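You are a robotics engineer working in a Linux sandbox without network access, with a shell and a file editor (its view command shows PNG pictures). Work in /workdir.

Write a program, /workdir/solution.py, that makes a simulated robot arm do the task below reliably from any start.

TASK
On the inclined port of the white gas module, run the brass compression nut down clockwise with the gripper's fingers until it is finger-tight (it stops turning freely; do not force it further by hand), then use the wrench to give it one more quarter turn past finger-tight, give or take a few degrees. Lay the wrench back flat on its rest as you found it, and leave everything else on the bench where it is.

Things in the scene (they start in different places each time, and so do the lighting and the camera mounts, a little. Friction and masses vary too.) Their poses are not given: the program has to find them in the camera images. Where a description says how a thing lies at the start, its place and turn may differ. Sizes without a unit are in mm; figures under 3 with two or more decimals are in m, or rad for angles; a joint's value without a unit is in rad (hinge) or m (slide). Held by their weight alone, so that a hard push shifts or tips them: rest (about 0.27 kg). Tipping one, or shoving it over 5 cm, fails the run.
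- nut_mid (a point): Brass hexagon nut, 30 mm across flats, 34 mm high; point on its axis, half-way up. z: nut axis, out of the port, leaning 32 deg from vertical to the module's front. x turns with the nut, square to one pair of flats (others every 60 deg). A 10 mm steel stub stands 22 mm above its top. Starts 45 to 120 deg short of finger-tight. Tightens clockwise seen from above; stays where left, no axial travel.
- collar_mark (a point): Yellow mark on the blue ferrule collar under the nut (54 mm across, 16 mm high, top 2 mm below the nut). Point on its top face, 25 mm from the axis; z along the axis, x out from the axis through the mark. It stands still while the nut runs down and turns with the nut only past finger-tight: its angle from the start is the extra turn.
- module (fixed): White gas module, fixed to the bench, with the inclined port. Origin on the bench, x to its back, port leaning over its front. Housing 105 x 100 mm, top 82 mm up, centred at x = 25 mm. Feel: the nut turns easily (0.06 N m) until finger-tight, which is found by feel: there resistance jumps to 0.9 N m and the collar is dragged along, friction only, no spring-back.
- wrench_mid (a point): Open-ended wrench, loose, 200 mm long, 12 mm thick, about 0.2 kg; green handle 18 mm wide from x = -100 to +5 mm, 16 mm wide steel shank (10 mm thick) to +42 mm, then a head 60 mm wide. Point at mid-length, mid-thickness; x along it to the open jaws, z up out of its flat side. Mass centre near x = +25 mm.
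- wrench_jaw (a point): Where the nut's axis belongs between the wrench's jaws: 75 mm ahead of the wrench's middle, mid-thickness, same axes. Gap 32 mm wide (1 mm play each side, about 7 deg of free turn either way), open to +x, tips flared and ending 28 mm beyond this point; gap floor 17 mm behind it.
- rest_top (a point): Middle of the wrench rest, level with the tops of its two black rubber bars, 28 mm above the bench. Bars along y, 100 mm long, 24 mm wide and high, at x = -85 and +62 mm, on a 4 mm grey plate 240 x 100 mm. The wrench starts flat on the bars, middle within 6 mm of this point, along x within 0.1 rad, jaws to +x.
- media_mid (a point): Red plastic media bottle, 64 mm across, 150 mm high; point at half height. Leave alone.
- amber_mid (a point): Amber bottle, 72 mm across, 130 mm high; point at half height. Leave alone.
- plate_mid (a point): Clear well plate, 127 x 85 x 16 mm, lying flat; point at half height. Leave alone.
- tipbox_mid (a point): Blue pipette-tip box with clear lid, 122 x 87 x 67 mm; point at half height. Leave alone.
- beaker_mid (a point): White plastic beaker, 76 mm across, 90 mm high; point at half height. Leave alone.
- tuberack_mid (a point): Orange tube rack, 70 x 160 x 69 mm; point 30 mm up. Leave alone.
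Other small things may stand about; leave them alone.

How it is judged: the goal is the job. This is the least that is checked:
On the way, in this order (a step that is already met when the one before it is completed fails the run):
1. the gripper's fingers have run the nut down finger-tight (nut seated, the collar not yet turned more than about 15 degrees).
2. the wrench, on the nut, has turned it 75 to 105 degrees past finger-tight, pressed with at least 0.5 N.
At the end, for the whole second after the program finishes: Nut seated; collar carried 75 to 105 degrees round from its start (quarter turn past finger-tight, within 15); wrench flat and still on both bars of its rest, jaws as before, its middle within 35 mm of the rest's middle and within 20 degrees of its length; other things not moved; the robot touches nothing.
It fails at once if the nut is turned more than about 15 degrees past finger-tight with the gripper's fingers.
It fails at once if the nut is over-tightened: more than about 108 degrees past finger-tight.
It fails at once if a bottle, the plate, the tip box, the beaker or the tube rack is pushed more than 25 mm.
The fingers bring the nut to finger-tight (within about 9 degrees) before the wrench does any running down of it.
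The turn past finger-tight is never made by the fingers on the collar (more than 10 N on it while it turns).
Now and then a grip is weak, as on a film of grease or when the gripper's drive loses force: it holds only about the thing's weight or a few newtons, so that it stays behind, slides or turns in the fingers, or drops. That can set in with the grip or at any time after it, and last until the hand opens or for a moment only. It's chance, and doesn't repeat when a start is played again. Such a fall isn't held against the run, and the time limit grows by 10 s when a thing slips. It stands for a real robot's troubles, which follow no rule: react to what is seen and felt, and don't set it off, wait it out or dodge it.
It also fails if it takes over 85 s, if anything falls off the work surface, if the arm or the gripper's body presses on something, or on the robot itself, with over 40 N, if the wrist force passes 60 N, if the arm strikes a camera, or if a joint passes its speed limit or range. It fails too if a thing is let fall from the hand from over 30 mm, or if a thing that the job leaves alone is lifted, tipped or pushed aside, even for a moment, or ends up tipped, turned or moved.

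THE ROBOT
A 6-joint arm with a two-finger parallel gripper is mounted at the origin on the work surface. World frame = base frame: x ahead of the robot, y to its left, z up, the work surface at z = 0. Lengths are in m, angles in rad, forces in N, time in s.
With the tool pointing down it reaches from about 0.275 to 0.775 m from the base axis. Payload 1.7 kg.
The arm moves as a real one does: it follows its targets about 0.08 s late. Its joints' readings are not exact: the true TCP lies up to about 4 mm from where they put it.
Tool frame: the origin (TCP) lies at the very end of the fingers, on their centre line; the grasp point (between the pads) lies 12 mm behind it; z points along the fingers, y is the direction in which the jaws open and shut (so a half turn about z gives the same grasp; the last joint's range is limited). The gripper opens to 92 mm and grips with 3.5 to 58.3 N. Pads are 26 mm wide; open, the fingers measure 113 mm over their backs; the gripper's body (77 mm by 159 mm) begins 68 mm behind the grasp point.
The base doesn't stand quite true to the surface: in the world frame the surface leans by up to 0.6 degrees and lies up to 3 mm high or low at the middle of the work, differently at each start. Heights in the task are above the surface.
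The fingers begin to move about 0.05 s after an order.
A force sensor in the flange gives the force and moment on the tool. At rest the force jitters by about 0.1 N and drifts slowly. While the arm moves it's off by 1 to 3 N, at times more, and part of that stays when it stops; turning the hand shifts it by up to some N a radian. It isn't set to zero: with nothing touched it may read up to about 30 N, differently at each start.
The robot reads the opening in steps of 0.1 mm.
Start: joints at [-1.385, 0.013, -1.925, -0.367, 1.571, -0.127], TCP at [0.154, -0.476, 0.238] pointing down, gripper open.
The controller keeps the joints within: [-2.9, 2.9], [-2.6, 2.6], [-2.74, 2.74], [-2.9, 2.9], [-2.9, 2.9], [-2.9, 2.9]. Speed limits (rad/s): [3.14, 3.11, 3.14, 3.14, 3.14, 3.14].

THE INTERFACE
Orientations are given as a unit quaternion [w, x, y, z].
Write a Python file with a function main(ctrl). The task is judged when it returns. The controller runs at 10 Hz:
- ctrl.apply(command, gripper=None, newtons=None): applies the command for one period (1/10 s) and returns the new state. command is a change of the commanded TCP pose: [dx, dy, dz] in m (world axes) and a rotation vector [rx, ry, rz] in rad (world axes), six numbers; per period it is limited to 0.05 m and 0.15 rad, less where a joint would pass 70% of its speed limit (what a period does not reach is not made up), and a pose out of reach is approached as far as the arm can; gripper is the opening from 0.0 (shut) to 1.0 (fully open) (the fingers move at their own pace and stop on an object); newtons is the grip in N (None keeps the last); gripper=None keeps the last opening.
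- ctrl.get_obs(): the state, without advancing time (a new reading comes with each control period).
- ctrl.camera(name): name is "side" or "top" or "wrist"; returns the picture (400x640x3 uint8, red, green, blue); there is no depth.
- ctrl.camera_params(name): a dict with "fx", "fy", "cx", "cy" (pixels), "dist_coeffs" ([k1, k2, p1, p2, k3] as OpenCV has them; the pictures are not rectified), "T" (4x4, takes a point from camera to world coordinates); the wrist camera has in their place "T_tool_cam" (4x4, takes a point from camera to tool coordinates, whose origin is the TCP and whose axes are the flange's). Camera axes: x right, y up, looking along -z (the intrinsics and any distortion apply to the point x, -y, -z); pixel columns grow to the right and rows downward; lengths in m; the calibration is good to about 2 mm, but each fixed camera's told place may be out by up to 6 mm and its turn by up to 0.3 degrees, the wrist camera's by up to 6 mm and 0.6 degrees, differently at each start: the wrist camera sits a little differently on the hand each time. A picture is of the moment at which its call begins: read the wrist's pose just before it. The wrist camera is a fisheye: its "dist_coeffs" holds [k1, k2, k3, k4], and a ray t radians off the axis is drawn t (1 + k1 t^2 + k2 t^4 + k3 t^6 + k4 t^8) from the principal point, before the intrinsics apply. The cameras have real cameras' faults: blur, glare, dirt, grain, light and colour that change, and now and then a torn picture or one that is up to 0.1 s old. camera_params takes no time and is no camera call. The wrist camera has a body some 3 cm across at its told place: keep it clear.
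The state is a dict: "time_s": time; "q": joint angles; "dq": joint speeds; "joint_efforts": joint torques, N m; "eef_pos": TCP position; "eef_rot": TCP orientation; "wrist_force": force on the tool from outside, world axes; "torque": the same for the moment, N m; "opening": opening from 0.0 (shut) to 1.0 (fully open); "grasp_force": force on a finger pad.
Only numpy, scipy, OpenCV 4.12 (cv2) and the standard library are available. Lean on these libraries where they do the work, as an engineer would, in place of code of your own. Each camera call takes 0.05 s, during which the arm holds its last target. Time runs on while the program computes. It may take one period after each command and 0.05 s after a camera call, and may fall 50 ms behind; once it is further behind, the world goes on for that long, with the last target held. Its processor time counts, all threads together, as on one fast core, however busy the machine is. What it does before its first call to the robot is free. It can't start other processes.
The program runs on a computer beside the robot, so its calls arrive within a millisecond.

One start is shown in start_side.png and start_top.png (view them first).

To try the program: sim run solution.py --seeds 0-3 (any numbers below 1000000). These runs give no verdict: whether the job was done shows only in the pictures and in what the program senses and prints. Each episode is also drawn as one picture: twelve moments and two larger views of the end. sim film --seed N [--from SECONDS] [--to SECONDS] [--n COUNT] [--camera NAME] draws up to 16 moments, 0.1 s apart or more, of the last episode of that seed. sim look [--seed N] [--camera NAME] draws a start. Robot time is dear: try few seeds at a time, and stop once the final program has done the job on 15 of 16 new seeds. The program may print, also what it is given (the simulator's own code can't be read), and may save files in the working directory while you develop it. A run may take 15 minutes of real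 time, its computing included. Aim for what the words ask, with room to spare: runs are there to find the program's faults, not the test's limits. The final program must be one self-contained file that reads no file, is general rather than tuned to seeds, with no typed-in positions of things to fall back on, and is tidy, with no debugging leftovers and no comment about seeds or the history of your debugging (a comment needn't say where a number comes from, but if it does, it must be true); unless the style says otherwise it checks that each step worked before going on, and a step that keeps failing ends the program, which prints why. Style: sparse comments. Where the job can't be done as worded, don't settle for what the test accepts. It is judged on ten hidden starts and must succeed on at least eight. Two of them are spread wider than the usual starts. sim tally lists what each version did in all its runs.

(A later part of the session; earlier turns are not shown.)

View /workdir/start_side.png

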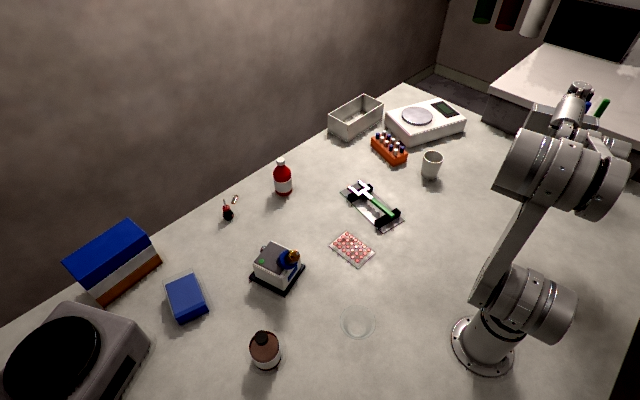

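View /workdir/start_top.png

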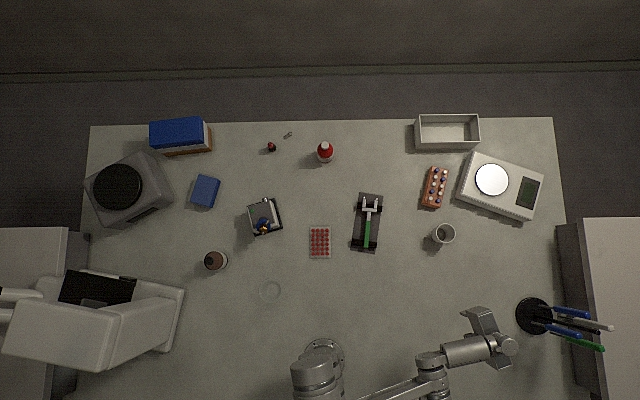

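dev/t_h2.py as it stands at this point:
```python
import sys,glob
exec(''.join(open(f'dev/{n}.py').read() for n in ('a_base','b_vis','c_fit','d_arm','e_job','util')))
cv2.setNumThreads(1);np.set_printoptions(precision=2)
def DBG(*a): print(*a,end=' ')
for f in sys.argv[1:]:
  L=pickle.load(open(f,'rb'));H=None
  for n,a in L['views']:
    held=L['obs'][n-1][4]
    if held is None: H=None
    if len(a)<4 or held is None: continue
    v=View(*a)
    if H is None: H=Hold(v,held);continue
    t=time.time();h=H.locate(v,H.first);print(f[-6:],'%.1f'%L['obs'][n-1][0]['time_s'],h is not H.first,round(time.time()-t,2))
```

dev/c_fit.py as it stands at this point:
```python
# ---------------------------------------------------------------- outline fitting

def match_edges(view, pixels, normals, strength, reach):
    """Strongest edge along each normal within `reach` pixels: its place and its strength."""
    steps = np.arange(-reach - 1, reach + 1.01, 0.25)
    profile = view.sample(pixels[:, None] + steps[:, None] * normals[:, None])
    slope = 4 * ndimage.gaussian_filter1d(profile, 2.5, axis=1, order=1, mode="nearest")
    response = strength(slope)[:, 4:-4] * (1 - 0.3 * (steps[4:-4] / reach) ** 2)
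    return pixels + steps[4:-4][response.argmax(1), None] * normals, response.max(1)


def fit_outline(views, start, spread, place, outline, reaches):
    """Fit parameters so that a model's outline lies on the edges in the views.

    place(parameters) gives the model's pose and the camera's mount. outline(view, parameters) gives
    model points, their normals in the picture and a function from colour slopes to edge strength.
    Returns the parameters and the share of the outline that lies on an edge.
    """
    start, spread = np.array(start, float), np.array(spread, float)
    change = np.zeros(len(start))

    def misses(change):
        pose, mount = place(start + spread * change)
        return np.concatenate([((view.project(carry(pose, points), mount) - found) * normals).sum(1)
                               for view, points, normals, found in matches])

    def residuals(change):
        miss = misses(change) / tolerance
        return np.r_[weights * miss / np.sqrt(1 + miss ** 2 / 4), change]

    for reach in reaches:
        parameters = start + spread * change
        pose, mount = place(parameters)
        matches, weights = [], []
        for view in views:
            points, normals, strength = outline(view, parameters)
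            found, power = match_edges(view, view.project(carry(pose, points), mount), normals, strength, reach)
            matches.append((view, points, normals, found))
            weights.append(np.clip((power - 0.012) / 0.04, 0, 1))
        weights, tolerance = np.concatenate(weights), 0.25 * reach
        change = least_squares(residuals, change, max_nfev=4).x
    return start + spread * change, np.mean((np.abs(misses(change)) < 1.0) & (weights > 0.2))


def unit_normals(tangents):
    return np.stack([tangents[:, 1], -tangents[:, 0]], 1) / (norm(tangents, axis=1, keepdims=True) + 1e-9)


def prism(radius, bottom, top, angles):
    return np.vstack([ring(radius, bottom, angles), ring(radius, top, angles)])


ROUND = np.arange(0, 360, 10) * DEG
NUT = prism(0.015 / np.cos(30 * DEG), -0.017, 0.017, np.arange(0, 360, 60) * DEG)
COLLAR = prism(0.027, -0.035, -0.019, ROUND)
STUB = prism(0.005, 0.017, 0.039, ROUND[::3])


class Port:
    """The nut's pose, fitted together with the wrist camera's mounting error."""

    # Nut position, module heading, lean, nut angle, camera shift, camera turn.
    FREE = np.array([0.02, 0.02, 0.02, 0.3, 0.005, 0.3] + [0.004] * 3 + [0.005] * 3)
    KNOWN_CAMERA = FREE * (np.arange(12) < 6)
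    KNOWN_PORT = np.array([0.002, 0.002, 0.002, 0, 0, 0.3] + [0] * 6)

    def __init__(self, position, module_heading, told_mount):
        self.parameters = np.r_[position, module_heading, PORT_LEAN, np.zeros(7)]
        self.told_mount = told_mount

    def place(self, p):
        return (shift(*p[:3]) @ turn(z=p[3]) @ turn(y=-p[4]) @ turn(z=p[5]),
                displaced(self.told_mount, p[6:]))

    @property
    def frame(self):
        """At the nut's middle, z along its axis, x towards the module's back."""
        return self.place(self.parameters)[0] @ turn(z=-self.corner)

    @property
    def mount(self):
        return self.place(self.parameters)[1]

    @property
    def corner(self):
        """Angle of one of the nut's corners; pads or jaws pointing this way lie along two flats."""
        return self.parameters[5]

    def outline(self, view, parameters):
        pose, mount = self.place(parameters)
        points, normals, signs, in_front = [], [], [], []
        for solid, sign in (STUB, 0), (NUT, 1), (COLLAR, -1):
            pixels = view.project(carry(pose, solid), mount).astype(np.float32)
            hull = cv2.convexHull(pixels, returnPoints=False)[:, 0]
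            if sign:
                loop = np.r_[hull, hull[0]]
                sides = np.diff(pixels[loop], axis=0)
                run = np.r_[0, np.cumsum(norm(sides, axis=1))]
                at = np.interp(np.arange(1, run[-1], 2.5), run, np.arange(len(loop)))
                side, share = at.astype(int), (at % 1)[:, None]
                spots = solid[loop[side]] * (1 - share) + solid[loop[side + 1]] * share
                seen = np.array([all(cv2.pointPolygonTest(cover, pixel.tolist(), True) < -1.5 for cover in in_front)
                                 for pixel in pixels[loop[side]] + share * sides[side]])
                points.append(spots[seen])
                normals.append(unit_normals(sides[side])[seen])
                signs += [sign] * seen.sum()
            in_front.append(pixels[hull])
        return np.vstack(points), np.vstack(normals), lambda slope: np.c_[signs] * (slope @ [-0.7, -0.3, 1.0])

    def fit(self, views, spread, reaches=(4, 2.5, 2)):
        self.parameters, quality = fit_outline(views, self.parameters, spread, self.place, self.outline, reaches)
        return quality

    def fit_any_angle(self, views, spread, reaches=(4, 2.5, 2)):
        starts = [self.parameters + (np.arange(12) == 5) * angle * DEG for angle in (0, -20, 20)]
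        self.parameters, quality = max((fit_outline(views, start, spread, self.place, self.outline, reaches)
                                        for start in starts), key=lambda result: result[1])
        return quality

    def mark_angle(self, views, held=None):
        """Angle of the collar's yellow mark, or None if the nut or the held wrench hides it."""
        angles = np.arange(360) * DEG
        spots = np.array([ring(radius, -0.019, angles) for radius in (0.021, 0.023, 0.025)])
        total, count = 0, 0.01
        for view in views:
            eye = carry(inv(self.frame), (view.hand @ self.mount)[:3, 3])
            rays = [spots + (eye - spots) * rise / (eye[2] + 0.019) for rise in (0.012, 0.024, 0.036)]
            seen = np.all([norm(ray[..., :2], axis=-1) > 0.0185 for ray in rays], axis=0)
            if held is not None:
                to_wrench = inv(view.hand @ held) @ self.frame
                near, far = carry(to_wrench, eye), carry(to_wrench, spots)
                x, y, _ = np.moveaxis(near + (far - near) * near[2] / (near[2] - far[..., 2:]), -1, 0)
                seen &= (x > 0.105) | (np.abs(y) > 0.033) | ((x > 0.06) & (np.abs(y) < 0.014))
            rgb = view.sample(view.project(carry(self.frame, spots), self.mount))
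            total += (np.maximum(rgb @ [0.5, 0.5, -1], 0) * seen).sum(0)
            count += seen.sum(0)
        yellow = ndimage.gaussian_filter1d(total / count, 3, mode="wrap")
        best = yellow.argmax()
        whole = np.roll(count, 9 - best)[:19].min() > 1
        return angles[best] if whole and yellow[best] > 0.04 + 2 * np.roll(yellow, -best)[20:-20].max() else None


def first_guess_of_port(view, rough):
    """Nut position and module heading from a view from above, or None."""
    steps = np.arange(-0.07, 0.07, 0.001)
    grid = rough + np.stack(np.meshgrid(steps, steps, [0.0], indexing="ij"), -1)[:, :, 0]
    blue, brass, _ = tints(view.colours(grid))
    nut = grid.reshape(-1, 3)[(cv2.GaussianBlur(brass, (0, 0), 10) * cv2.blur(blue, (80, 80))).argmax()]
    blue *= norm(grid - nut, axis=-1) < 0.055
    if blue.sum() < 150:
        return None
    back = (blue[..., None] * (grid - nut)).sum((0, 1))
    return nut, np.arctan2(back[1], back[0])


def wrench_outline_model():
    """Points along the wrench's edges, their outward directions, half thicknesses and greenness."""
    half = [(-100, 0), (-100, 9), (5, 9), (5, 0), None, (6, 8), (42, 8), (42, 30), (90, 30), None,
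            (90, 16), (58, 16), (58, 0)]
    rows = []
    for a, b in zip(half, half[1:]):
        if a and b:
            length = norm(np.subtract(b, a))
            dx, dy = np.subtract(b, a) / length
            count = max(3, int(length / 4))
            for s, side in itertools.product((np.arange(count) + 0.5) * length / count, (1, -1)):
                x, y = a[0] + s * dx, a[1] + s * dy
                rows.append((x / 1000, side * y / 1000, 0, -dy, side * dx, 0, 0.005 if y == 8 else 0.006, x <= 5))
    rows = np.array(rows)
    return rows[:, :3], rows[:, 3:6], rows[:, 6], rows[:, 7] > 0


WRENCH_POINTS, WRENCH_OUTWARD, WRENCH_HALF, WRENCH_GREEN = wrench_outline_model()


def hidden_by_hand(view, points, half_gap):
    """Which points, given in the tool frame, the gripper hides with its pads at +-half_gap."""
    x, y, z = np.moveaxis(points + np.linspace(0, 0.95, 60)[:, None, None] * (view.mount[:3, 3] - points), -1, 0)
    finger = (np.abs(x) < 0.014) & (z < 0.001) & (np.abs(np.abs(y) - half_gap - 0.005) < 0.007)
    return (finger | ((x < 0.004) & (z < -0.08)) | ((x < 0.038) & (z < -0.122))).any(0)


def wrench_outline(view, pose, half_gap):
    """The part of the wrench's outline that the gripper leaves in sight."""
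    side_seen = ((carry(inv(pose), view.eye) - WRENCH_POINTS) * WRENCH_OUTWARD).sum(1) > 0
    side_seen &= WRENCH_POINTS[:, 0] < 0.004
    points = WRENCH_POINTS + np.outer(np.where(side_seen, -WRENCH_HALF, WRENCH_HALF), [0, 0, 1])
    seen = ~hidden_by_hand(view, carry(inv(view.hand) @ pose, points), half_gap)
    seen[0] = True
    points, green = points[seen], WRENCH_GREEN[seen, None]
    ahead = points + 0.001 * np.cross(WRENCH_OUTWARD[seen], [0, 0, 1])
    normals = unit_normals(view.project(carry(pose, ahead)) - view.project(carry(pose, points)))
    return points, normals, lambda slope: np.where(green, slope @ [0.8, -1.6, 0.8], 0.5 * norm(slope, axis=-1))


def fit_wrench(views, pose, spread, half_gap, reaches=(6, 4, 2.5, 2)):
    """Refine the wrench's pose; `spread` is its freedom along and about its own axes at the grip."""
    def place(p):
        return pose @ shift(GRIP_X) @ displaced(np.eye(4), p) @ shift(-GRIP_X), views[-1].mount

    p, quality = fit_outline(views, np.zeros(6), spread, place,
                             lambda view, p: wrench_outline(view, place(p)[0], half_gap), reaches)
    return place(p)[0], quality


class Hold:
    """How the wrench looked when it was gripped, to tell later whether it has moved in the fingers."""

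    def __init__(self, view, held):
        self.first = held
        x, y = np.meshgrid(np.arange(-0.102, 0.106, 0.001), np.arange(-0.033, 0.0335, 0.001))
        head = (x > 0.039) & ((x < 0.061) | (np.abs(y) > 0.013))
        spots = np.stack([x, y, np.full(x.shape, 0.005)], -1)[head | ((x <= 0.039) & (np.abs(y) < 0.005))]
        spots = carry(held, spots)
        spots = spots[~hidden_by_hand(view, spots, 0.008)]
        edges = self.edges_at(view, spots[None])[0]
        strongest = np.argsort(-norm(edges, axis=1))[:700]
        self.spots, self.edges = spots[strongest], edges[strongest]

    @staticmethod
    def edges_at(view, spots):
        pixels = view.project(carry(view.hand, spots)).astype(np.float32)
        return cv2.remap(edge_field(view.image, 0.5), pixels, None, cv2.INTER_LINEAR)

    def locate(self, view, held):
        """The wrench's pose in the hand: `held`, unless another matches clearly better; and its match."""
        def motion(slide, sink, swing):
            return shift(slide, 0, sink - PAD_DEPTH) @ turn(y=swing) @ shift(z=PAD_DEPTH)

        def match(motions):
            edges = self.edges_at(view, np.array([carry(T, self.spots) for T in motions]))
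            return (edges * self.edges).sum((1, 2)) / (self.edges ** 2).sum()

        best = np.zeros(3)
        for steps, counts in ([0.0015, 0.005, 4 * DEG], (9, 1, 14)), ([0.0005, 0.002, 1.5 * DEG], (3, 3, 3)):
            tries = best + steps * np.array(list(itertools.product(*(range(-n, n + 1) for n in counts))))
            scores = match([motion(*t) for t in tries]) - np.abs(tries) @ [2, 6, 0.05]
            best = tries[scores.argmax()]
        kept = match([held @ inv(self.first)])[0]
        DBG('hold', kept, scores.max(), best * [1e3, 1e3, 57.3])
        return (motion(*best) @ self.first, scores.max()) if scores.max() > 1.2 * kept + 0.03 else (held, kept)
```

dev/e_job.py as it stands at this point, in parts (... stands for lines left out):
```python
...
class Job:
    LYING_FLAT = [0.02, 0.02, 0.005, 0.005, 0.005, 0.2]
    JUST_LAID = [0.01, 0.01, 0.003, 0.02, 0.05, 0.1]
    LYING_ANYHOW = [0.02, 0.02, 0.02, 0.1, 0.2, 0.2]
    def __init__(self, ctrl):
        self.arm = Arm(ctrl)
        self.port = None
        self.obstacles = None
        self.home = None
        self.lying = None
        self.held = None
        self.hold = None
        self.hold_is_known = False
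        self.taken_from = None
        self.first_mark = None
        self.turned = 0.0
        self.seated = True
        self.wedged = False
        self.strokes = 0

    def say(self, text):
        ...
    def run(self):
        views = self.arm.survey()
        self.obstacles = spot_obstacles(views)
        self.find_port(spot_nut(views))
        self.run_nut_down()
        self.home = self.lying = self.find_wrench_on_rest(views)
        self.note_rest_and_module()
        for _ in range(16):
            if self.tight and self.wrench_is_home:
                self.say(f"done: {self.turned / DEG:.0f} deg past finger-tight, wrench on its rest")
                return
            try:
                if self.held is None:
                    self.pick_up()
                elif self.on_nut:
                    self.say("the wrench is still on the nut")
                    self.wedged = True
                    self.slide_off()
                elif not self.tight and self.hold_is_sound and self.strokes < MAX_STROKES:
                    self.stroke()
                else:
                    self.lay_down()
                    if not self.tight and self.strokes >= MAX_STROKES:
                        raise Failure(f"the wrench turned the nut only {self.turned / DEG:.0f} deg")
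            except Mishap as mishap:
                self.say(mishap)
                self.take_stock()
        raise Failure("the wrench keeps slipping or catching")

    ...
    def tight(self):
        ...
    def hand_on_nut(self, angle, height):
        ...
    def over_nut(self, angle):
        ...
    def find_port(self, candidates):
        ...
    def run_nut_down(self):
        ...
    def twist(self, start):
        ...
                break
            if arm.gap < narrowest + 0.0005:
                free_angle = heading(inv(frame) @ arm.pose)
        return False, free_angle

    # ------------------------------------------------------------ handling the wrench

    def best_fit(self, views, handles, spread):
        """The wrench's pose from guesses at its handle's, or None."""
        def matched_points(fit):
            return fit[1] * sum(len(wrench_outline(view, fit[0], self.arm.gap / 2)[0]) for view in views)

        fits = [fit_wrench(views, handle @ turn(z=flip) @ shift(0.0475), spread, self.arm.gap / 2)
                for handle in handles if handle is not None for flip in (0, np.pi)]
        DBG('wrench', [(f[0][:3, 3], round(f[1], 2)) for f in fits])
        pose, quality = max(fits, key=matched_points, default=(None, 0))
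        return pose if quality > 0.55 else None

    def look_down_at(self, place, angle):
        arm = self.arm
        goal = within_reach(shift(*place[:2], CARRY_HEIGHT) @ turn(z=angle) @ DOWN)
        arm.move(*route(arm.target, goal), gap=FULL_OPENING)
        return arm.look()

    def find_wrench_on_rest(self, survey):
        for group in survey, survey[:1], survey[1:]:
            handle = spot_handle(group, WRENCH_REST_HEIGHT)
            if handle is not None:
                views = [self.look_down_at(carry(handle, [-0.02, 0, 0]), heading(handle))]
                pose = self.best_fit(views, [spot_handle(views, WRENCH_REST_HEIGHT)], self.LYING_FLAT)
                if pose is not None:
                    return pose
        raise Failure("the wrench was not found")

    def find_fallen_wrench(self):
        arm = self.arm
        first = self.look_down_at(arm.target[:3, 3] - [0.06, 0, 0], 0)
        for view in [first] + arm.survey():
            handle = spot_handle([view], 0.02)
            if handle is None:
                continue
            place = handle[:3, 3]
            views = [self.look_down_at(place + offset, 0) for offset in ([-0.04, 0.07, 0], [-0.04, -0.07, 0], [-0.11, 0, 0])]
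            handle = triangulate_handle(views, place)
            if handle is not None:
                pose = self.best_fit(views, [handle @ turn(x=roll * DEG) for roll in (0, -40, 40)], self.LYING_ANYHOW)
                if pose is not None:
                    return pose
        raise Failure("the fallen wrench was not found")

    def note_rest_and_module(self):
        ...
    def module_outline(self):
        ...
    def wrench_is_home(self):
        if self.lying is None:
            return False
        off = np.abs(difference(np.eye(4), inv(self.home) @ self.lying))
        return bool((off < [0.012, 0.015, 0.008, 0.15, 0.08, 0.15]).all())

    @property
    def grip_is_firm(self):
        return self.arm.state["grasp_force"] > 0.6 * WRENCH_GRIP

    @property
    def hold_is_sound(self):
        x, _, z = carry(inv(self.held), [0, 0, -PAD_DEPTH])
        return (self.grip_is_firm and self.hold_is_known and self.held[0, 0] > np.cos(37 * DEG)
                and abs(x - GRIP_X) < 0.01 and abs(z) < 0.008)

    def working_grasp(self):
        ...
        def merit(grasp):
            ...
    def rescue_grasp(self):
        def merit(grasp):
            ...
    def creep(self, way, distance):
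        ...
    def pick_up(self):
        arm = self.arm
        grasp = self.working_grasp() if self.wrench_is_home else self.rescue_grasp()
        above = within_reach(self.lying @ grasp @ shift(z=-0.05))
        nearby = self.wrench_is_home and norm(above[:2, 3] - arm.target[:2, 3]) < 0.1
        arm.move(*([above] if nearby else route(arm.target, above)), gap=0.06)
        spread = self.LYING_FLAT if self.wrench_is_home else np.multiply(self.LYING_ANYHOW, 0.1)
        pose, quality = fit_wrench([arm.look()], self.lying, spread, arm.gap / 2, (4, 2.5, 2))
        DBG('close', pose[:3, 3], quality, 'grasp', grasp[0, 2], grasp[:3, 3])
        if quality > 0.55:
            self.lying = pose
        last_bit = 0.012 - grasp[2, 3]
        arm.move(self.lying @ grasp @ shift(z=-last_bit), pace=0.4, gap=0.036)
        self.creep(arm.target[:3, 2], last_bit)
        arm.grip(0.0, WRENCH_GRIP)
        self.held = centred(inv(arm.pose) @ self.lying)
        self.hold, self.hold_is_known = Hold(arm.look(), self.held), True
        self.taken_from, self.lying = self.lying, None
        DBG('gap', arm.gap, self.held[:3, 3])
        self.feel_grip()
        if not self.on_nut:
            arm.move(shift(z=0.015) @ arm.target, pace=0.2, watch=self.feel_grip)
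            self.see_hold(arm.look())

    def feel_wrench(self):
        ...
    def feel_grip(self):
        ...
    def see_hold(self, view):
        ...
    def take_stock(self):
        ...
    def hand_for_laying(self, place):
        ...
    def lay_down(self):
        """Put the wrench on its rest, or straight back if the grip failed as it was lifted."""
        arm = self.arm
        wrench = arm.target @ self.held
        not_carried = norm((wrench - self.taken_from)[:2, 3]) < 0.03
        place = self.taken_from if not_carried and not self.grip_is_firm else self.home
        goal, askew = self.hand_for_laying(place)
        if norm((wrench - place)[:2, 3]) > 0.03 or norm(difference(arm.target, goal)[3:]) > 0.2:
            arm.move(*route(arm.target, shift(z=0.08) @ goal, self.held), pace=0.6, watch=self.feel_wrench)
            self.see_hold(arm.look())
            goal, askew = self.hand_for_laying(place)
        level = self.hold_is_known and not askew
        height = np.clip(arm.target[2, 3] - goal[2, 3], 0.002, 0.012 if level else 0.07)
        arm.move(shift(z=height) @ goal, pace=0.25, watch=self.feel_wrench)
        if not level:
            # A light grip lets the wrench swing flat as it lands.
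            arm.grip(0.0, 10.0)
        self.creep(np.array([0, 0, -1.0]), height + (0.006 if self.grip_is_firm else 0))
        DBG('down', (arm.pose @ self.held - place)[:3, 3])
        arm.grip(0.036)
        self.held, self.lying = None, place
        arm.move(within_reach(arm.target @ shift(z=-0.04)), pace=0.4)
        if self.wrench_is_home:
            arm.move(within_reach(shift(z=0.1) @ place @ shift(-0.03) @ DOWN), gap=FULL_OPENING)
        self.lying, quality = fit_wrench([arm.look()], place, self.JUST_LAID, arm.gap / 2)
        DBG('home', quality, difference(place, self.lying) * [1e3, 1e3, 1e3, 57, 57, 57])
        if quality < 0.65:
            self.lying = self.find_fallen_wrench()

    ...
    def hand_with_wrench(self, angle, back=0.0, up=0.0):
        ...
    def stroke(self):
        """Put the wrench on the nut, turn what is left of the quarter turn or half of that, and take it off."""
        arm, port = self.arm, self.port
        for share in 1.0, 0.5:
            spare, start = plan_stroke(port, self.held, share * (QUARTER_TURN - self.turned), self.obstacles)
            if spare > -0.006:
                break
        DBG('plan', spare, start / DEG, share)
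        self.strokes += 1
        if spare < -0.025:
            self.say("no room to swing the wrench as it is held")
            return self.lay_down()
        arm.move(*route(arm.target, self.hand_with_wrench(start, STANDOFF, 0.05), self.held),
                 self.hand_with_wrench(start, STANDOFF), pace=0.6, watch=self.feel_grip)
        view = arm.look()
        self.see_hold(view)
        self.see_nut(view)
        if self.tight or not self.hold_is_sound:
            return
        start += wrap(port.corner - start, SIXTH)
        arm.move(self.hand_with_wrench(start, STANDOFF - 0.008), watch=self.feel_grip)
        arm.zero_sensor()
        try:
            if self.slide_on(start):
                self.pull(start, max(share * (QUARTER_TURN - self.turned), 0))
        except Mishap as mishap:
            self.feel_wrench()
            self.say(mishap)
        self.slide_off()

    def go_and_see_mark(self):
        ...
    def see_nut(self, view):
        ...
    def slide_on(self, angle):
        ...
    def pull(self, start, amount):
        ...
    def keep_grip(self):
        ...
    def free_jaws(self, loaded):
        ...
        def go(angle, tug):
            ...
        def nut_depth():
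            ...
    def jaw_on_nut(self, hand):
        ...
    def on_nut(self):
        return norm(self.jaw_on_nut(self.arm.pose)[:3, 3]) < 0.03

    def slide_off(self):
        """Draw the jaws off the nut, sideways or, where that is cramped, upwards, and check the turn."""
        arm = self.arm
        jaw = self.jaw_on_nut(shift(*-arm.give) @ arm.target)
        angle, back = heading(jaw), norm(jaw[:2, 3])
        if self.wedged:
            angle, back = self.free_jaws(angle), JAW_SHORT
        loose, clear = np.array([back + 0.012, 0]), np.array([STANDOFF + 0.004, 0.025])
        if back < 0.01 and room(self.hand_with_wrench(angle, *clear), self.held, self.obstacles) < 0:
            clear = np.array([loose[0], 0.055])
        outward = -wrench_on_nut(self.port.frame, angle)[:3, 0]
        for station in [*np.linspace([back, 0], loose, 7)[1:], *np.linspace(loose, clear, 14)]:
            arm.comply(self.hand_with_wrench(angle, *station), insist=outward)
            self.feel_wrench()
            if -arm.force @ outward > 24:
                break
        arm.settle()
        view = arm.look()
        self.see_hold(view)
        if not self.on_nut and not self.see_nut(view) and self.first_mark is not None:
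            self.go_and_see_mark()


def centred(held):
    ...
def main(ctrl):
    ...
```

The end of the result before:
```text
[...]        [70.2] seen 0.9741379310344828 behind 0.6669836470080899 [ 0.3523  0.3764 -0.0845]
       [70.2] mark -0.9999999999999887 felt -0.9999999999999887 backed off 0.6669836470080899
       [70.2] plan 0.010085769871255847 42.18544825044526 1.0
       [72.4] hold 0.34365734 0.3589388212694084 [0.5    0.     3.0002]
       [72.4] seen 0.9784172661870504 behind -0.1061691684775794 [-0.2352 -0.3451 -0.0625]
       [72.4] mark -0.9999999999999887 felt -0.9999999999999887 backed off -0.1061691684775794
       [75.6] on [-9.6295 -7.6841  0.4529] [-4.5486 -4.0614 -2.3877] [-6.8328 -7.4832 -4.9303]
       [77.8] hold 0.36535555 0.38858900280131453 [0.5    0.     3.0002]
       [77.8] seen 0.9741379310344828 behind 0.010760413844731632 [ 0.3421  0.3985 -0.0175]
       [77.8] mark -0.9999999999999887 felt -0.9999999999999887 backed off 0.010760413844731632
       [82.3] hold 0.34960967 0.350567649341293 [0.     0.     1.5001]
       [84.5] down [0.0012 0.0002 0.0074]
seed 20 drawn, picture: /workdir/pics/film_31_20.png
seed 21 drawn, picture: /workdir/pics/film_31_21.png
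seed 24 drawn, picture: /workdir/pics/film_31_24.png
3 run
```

```bash
cd /workdir; cp data/s20.pkl data/keep/d20.pkl; cp data/s24.pkl data/keep/d24.pkl; cp data/s21.pkl data/keep/d21.pkl; cp data/s12.pkl data/keep/d12.pkl; cat > dev/t_fall.py <<'E'
exec(''.join(open(f'dev/{n}.py').read() for n in ('a_base','b_vis','c_fit','d_arm','e_job','util')))
def DBG(*a): print(*a)
I=[]
for f,t in (('d20',33.5),('d20',46.5),('d24',34.8),('d21',45.4)):
    L=pickle.load(open(f'data/keep/{f}.pkl','rb'))
    V=[View(*a) for n,a in L['views'] if len(a)==4 and L['obs'][n-1][0]['time_s']<t+.1][-3:]
    h=spot_handle(V[-1:],.02);h=triangulate_handle(V,h[:3,3]);print(h[:3,3],h[:3,0])
    j=Job.__new__(Job);j.arm=type('A',(),{'gap':.092});j.port=Port([0,0,0],0,np.eye(4));j.port.parameters=L['obs'][-1][3]
    t0=time.time()
    if hasattr(j,'fit_fallen'): W=j.fit_fallen(V,h)
    else: W=j.best_fit(V,[h@turn(x=r*DEG) for r in (0,-40,40)],j.LYING_ANYHOW)
    print(time.time()-t0)
    if W is None: W=h@shift(.0475)
    print(W[:3,3],W[:3,0],W[:3,2])
    I+=[overlay(v,v.project(carry(W,wrench_outline(v,W,.046)[0])),80,3) for v in V]
sheet([I[i] for i in (0,3,6,9,1,4,7,10,2,5,8,11)],4)
E
python3 dev/t_fall.py
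```

View /workdir/data/m.png

```text
[ 0.5355 -0.3484  0.0421] [-0.0955  0.5672  0.818 ]
wrench [(array([ 0.5324, -0.3217,  0.0693]), np.float64(0.54)), (array([ 0.5433, -0.3822,  0.009 ]), np.float64(0.45)), (array([ 0.5308, -0.3193,  0.0714]), np.float64(0.51)), (array([ 0.5419, -0.384 ,  0.0092]), np.float64(0.52)), (array([ 0.5309, -0.3235,  0.0709]), np.float64(0.43)), (array([ 0.5416, -0.3833,  0.0109]), np.float64(0.45))]
1.045771837234497
[ 0.531  -0.3214  0.081 ] [-0.0955  0.5672  0.818 ] [ 0.1357 -0.8067  0.5752]
[ 0.5358 -0.3573  0.0795] [-0.1008  0.7335  0.6721]
wrench [(array([ 0.5309, -0.3224,  0.1054]), np.float64(0.5)), (array([ 0.5404, -0.3988,  0.0657]), np.float64(0.45)), (array([ 0.5304, -0.3185,  0.1068]), np.float64(0.53)), (array([ 0.5425, -0.3883,  0.0488]), np.float64(0.32)), (array([ 0.5308, -0.3255,  0.1186]), np.float64(0.49)), (array([ 0.5439, -0.3981,  0.0658]), np.float64(0.44))]
0.9328005313873291
[ 0.531  -0.3224  0.1114] [-0.1008  0.7335  0.6721] [ 0.0915 -0.6659  0.7404]
[ 0.4718 -0.3353  0.0375] [0.3317 0.493  0.8043]
wrench [(array([ 0.4886, -0.3099,  0.0577]), np.float64(0.55)), (array([ 0.4543, -0.3631, -0.0025]), np.float64(0.47)), (array([ 0.4881, -0.3111,  0.0552]), np.float64(0.52)), (array([ 0.4545, -0.3631, -0.0031]), np.float64(0.48)), (array([ 0.4876, -0.311 ,  0.0645]), np.float64(0.48)), (array([ 0.451 , -0.3669,  0.0037]), np.float64(0.49))]
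1.290344476699829
[ 0.4875 -0.3118  0.0757] [0.3317 0.493  0.8043] [-0.4489 -0.6674  0.5942]
[0.4025 0.1159 0.0244] [-0.4305 -0.9022 -0.0267]
wrench [(array([0.3824, 0.073 , 0.0175]), np.float64(0.67)), (array([0.423 , 0.158 , 0.0083]), np.float64(0.83)), (array([0.3812, 0.0741, 0.0126]), np.float64(0.51)), (array([0.4222, 0.1584, 0.0093]), np.float64(0.82)), (array([0.3806, 0.0729, 0.02  ]), np.float64(0.49)), (array([0.4232, 0.158 , 0.008 ]), np.float64(0.82))]
1.4870984554290771
[0.423  0.158  0.0083] [0.4313 0.902  0.0193] [-0.0503  0.0026  0.9987]
```

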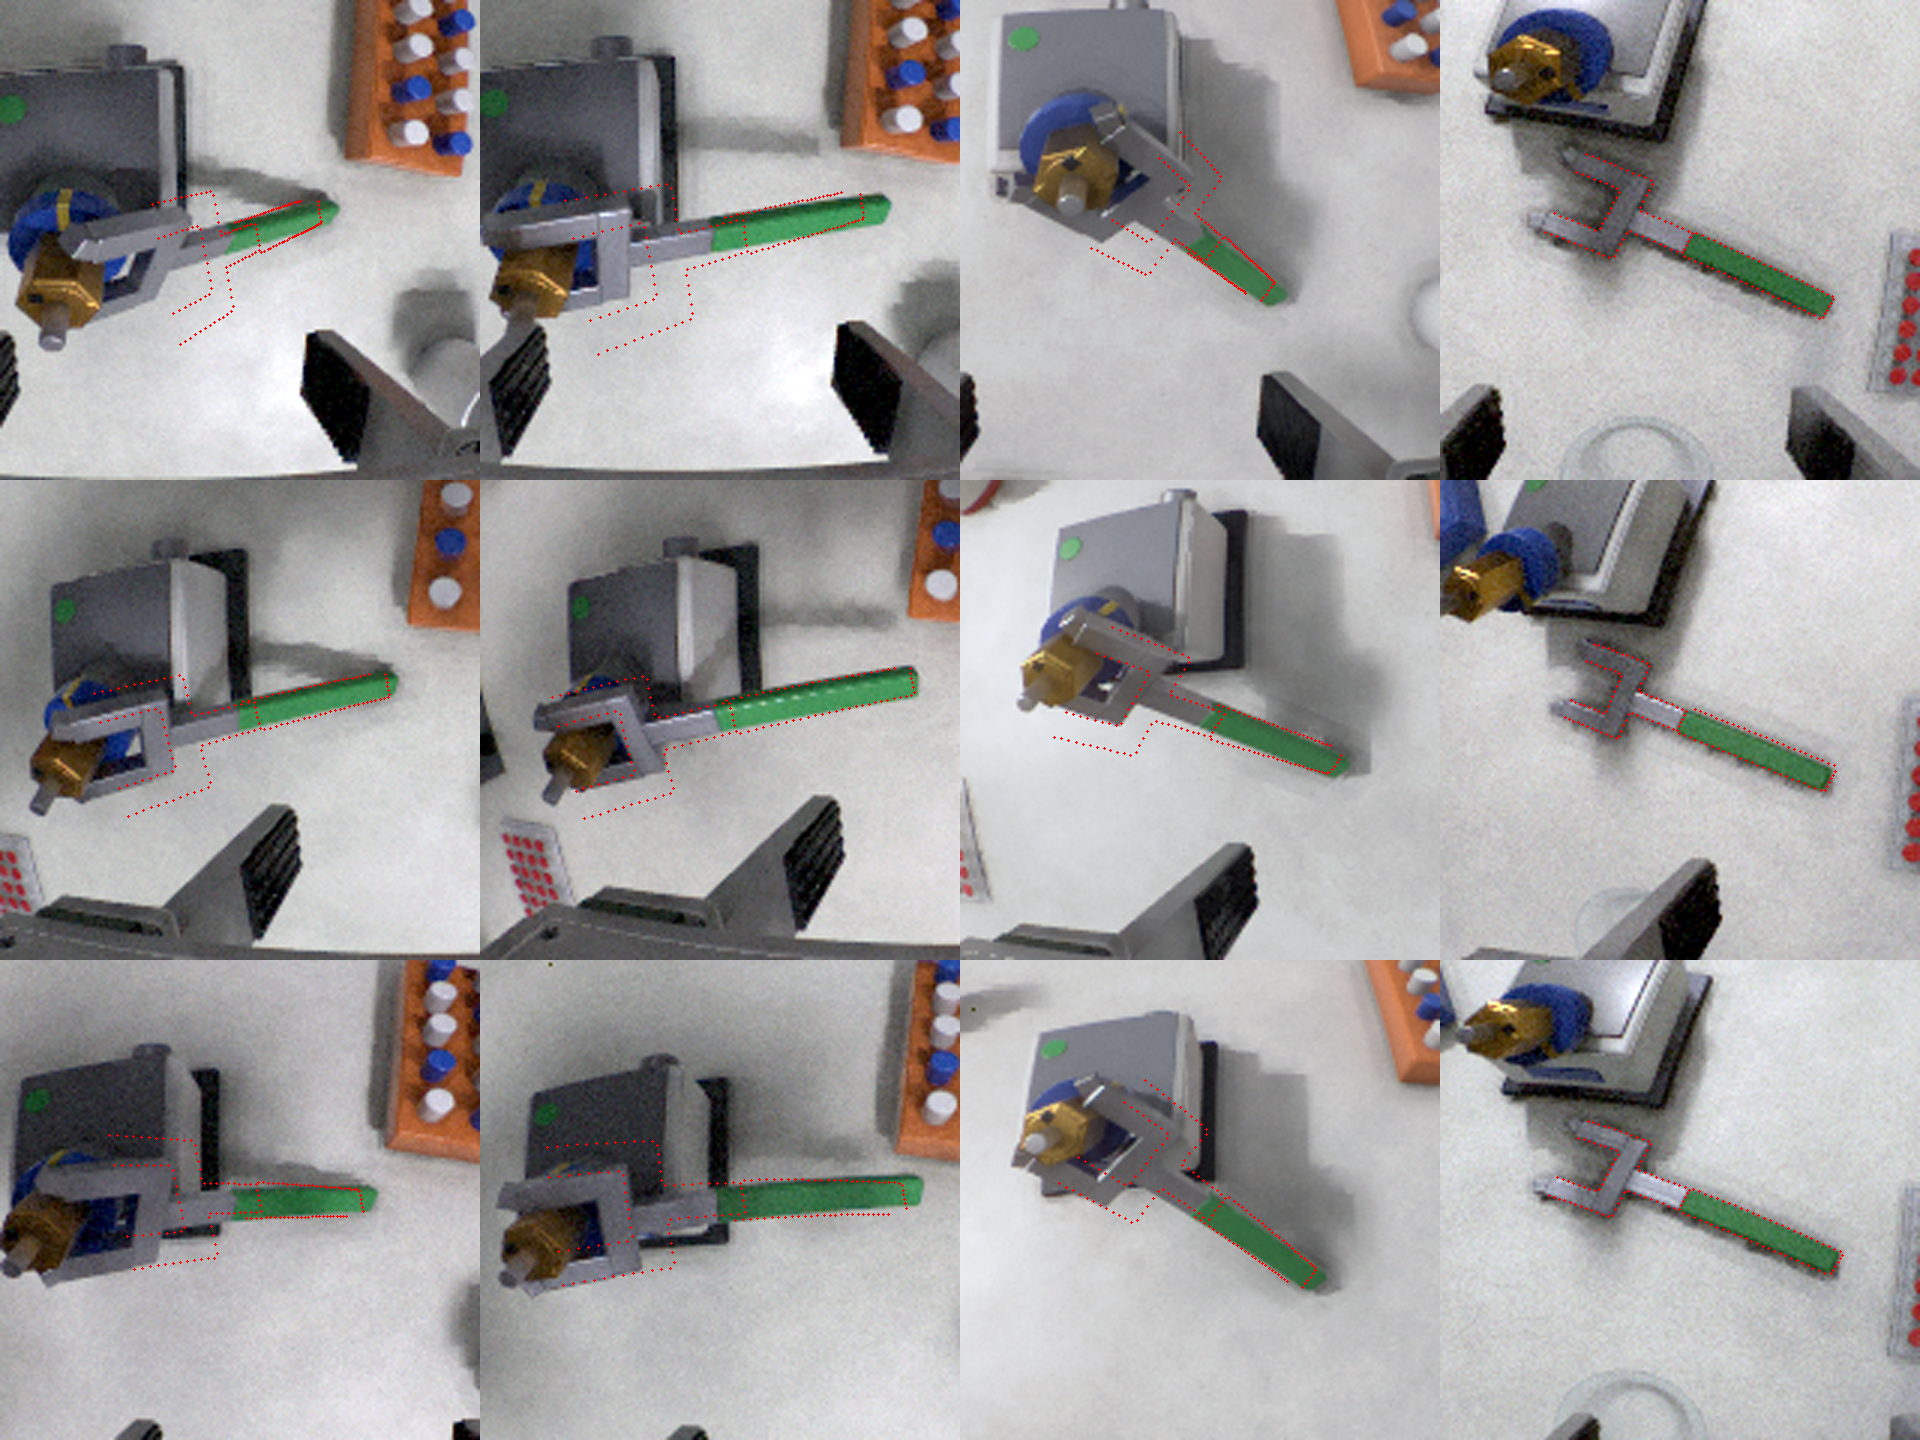

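```bash
cd /workdir; python3 - <<'E'
exec(open('dev/ed.py').read())
ed('c_fit',("def wrench_outline(view, pose, half_gap):","def wrench_outline(view, pose, half_gap, handle_only=False):"),
("    seen[0] = True\n","    seen &= WRENCH_GREEN | (not handle_only)\n    seen[0] = True\n"),
("reaches=(6, 4, 2.5, 2)):","reaches=(6, 4, 2.5, 2), handle_only=False):"),
("place(p)[0], half_gap), reaches)","place(p)[0], half_gap, handle_only), reaches)"))
ed('e_job',(("    def best_fit","    def look_down_at"),'''    def best_fit(self, views, handles, spread, reaches):
        """The wrench's pose and its match, from guesses at the handle's pose that may be end for end."""
        def matched_points(fit):
            return fit[1] * sum(len(wrench_outline(view, fit[0], self.arm.gap / 2)[0]) for view in views)

        fits = [fit_wrench(views, handle @ turn(z=flip) @ shift(-HANDLE_X), spread, self.arm.gap / 2, reaches)
                for handle in handles for flip in (0, np.pi)]
        DBG('wrench', np.array([f[1] for f in fits]).round(2))
        return max(fits, key=matched_points)

    def fit_fallen(self, views, handle):
        half_gap = self.arm.gap / 2
        pose, _ = fit_wrench(views, handle @ shift(-HANDLE_X), [0.03, 0.03, 0.03, 0.01, 0.4, 0.4], half_gap,
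                             (14, 10, 6, 3), handle_only=True)
        handles = [pose @ shift(HANDLE_X) @ turn(x=roll * DEG) for roll in range(-60, 61, 20)]
        pose, _ = self.best_fit(views, handles, self.LYING_ANYHOW, (5, 2.5))
        pose, quality = fit_wrench(views, pose, self.LYING_ANYHOW, half_gap, (4, 2.5, 2))
        DBG('fallen', quality, pose[:3, 3], pose[:3, 2])
        return pose if quality > 0.55 else None

'''),
('''                pose = self.best_fit(views, [spot_handle(views, WRENCH_REST_HEIGHT)], self.LYING_FLAT)
                if pose is not None:
''','''                closer = spot_handle(views, WRENCH_REST_HEIGHT)
                pose, quality = self.best_fit(views, [handle if closer is None else closer], self.LYING_FLAT,
                                              (6, 4, 2.5, 2))
                if quality > 0.55:
'''),
(("            views = [self.look_down_at(place + offset","        raise Failure(\"the fallen"),'''            views = [self.look_down_at(place[:2] + offset, 0) for offset in ([-0.04, 0.07], [-0.11, 0], [-0.04, -0.07])]
            handle = triangulate_handle(views, place)
            pose = None if handle is None else self.fit_fallen(views, handle)
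            if pose is not None:
                return pose
'''),
("[:3, 3]) < 0.03\n\n    def slide_off","[:3, 3]) < 0.04\n\n    def slide_off"),
('''        if self.wedged:
            angle, back = self.free_jaws(angle), JAW_SHORT
''','''        if jaw[2, 2] < np.cos(5 * DEG):
            tilted, square = shift(*-arm.give) @ arm.target, self.hand_with_wrench(angle, back)
            for share in np.linspace(0, 1, 11)[1:]:
                arm.comply(displaced(tilted, share * difference(tilted, square)))
        if self.wedged and back < 0.015:
            angle, back = self.free_jaws(angle), JAW_SHORT
        self.wedged = False
'''),
('''                    self.wedged = True
                    self.slide_off()''','''                    self.slide_off()'''),
('''        if not self.on_nut and not self.see_nut(view) and''','''        self.wedged = self.on_nut
        if not self.wedged and not self.see_nut(view) and'''),
("        self.taken_from, self.lying = self.lying, None\n","        self.fit_for_work = self.wrench_is_home\n        self.taken_from, self.lying = self.lying, None\n"),
("        self.taken_from = None\n","        self.fit_for_work = False\n        self.taken_from = None\n"),
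('''(self.grip_is_firm and self.hold_is_known and self.held[0, 0] > np.cos(37 * DEG)
                and abs''','''(self.fit_for_work and self.grip_is_firm and self.hold_is_known
                and self.held[0, 0] > np.cos(37 * DEG) and abs'''),
('''(QUARTER_TURN - self.turned), 0))
''','''(QUARTER_TURN - self.turned), 0))
            else:
                self.say("the jaws did not go on")
                self.fit_for_work = self.strokes < 2
'''),
("pace=0.6, watch","pace=self.carry_pace, watch"),
("    @property\n    def grip_is_firm",'''    @property
    def carry_pace(self):
        return 0.6 if self.arm.state["time_s"] < 45 else 0.9

    @property
    def grip_is_firm'''),
("        if self.wrench_is_home:\n            arm.move(within_reach(shift(z=0.1)","        if self.wrench_is_home and self.tight:\n            arm.move(within_reach(shift(z=0.1)"),
("        arm.move(within_reach(arm.target @ shift(z=-0.04)), pace=0.4)","        arm.move(within_reach(arm.target @ shift(z=-0.05)), pace=0.4)"),
)
ed('a_base',("GRIP_X =","HANDLE_X = -0.0475\nGRIP_X ="))
E
python3 dev/t_fall.py
```

View /workdir/data/m.png

```text
[ 0.5355 -0.3484  0.0421] [-0.0955  0.5672  0.818 ]
wrench [0.6  0.49 0.77 0.33 0.6  0.42 0.6  0.41 0.53 0.44 0.44 0.33 0.57 0.47]
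fallen 0.7833333333333333 [ 0.5293 -0.3098  0.074 ] [-0.5814 -0.5798  0.5707]
1.436108112335205
[ 0.5293 -0.3098  0.074 ] [-0.1225  0.7559  0.6431] [-0.5814 -0.5798  0.5707]
[ 0.5358 -0.3573  0.0795] [-0.1008  0.7335  0.6721]
wrench [0.63 0.43 0.71 0.39 0.7  0.4  0.6  0.41 0.62 0.43 0.45 0.4  0.61 0.42]
fallen 0.719047619047619 [ 0.5298 -0.3111  0.101 ] [-0.5363 -0.3668  0.7602]
1.3113408088684082
[ 0.5298 -0.3111  0.101 ] [-0.1089  0.9232  0.3686] [-0.5363 -0.3668  0.7602]
[ 0.4718 -0.3353  0.0375] [0.3317 0.493  0.8043]
wrench [0.61 0.44 0.76 0.44 0.71 0.42 0.69 0.43 0.67 0.45 0.48 0.47 0.55 0.47]
fallen 0.7595238095238095 [ 0.4928 -0.3043  0.0677] [-0.7017 -0.2169  0.6787]
1.5758399963378906
[ 0.4928 -0.3043  0.0677] [0.4246 0.6376 0.6428] [-0.7017 -0.2169  0.6787]
[0.4025 0.1159 0.0244] [-0.4305 -0.9022 -0.0267]
wrench [0.6  0.62 0.47 0.8  0.65 0.84 0.61 0.82 0.63 0.8  0.48 0.55 0.61 0.62]
fallen 0.8238095238095238 [0.423  0.158  0.0084] [-0.0563  0.0057  0.9984]
1.7285187244415283
[0.423  0.158  0.0084] [0.4312 0.902  0.0192] [-0.0563  0.0057  0.9984]
```

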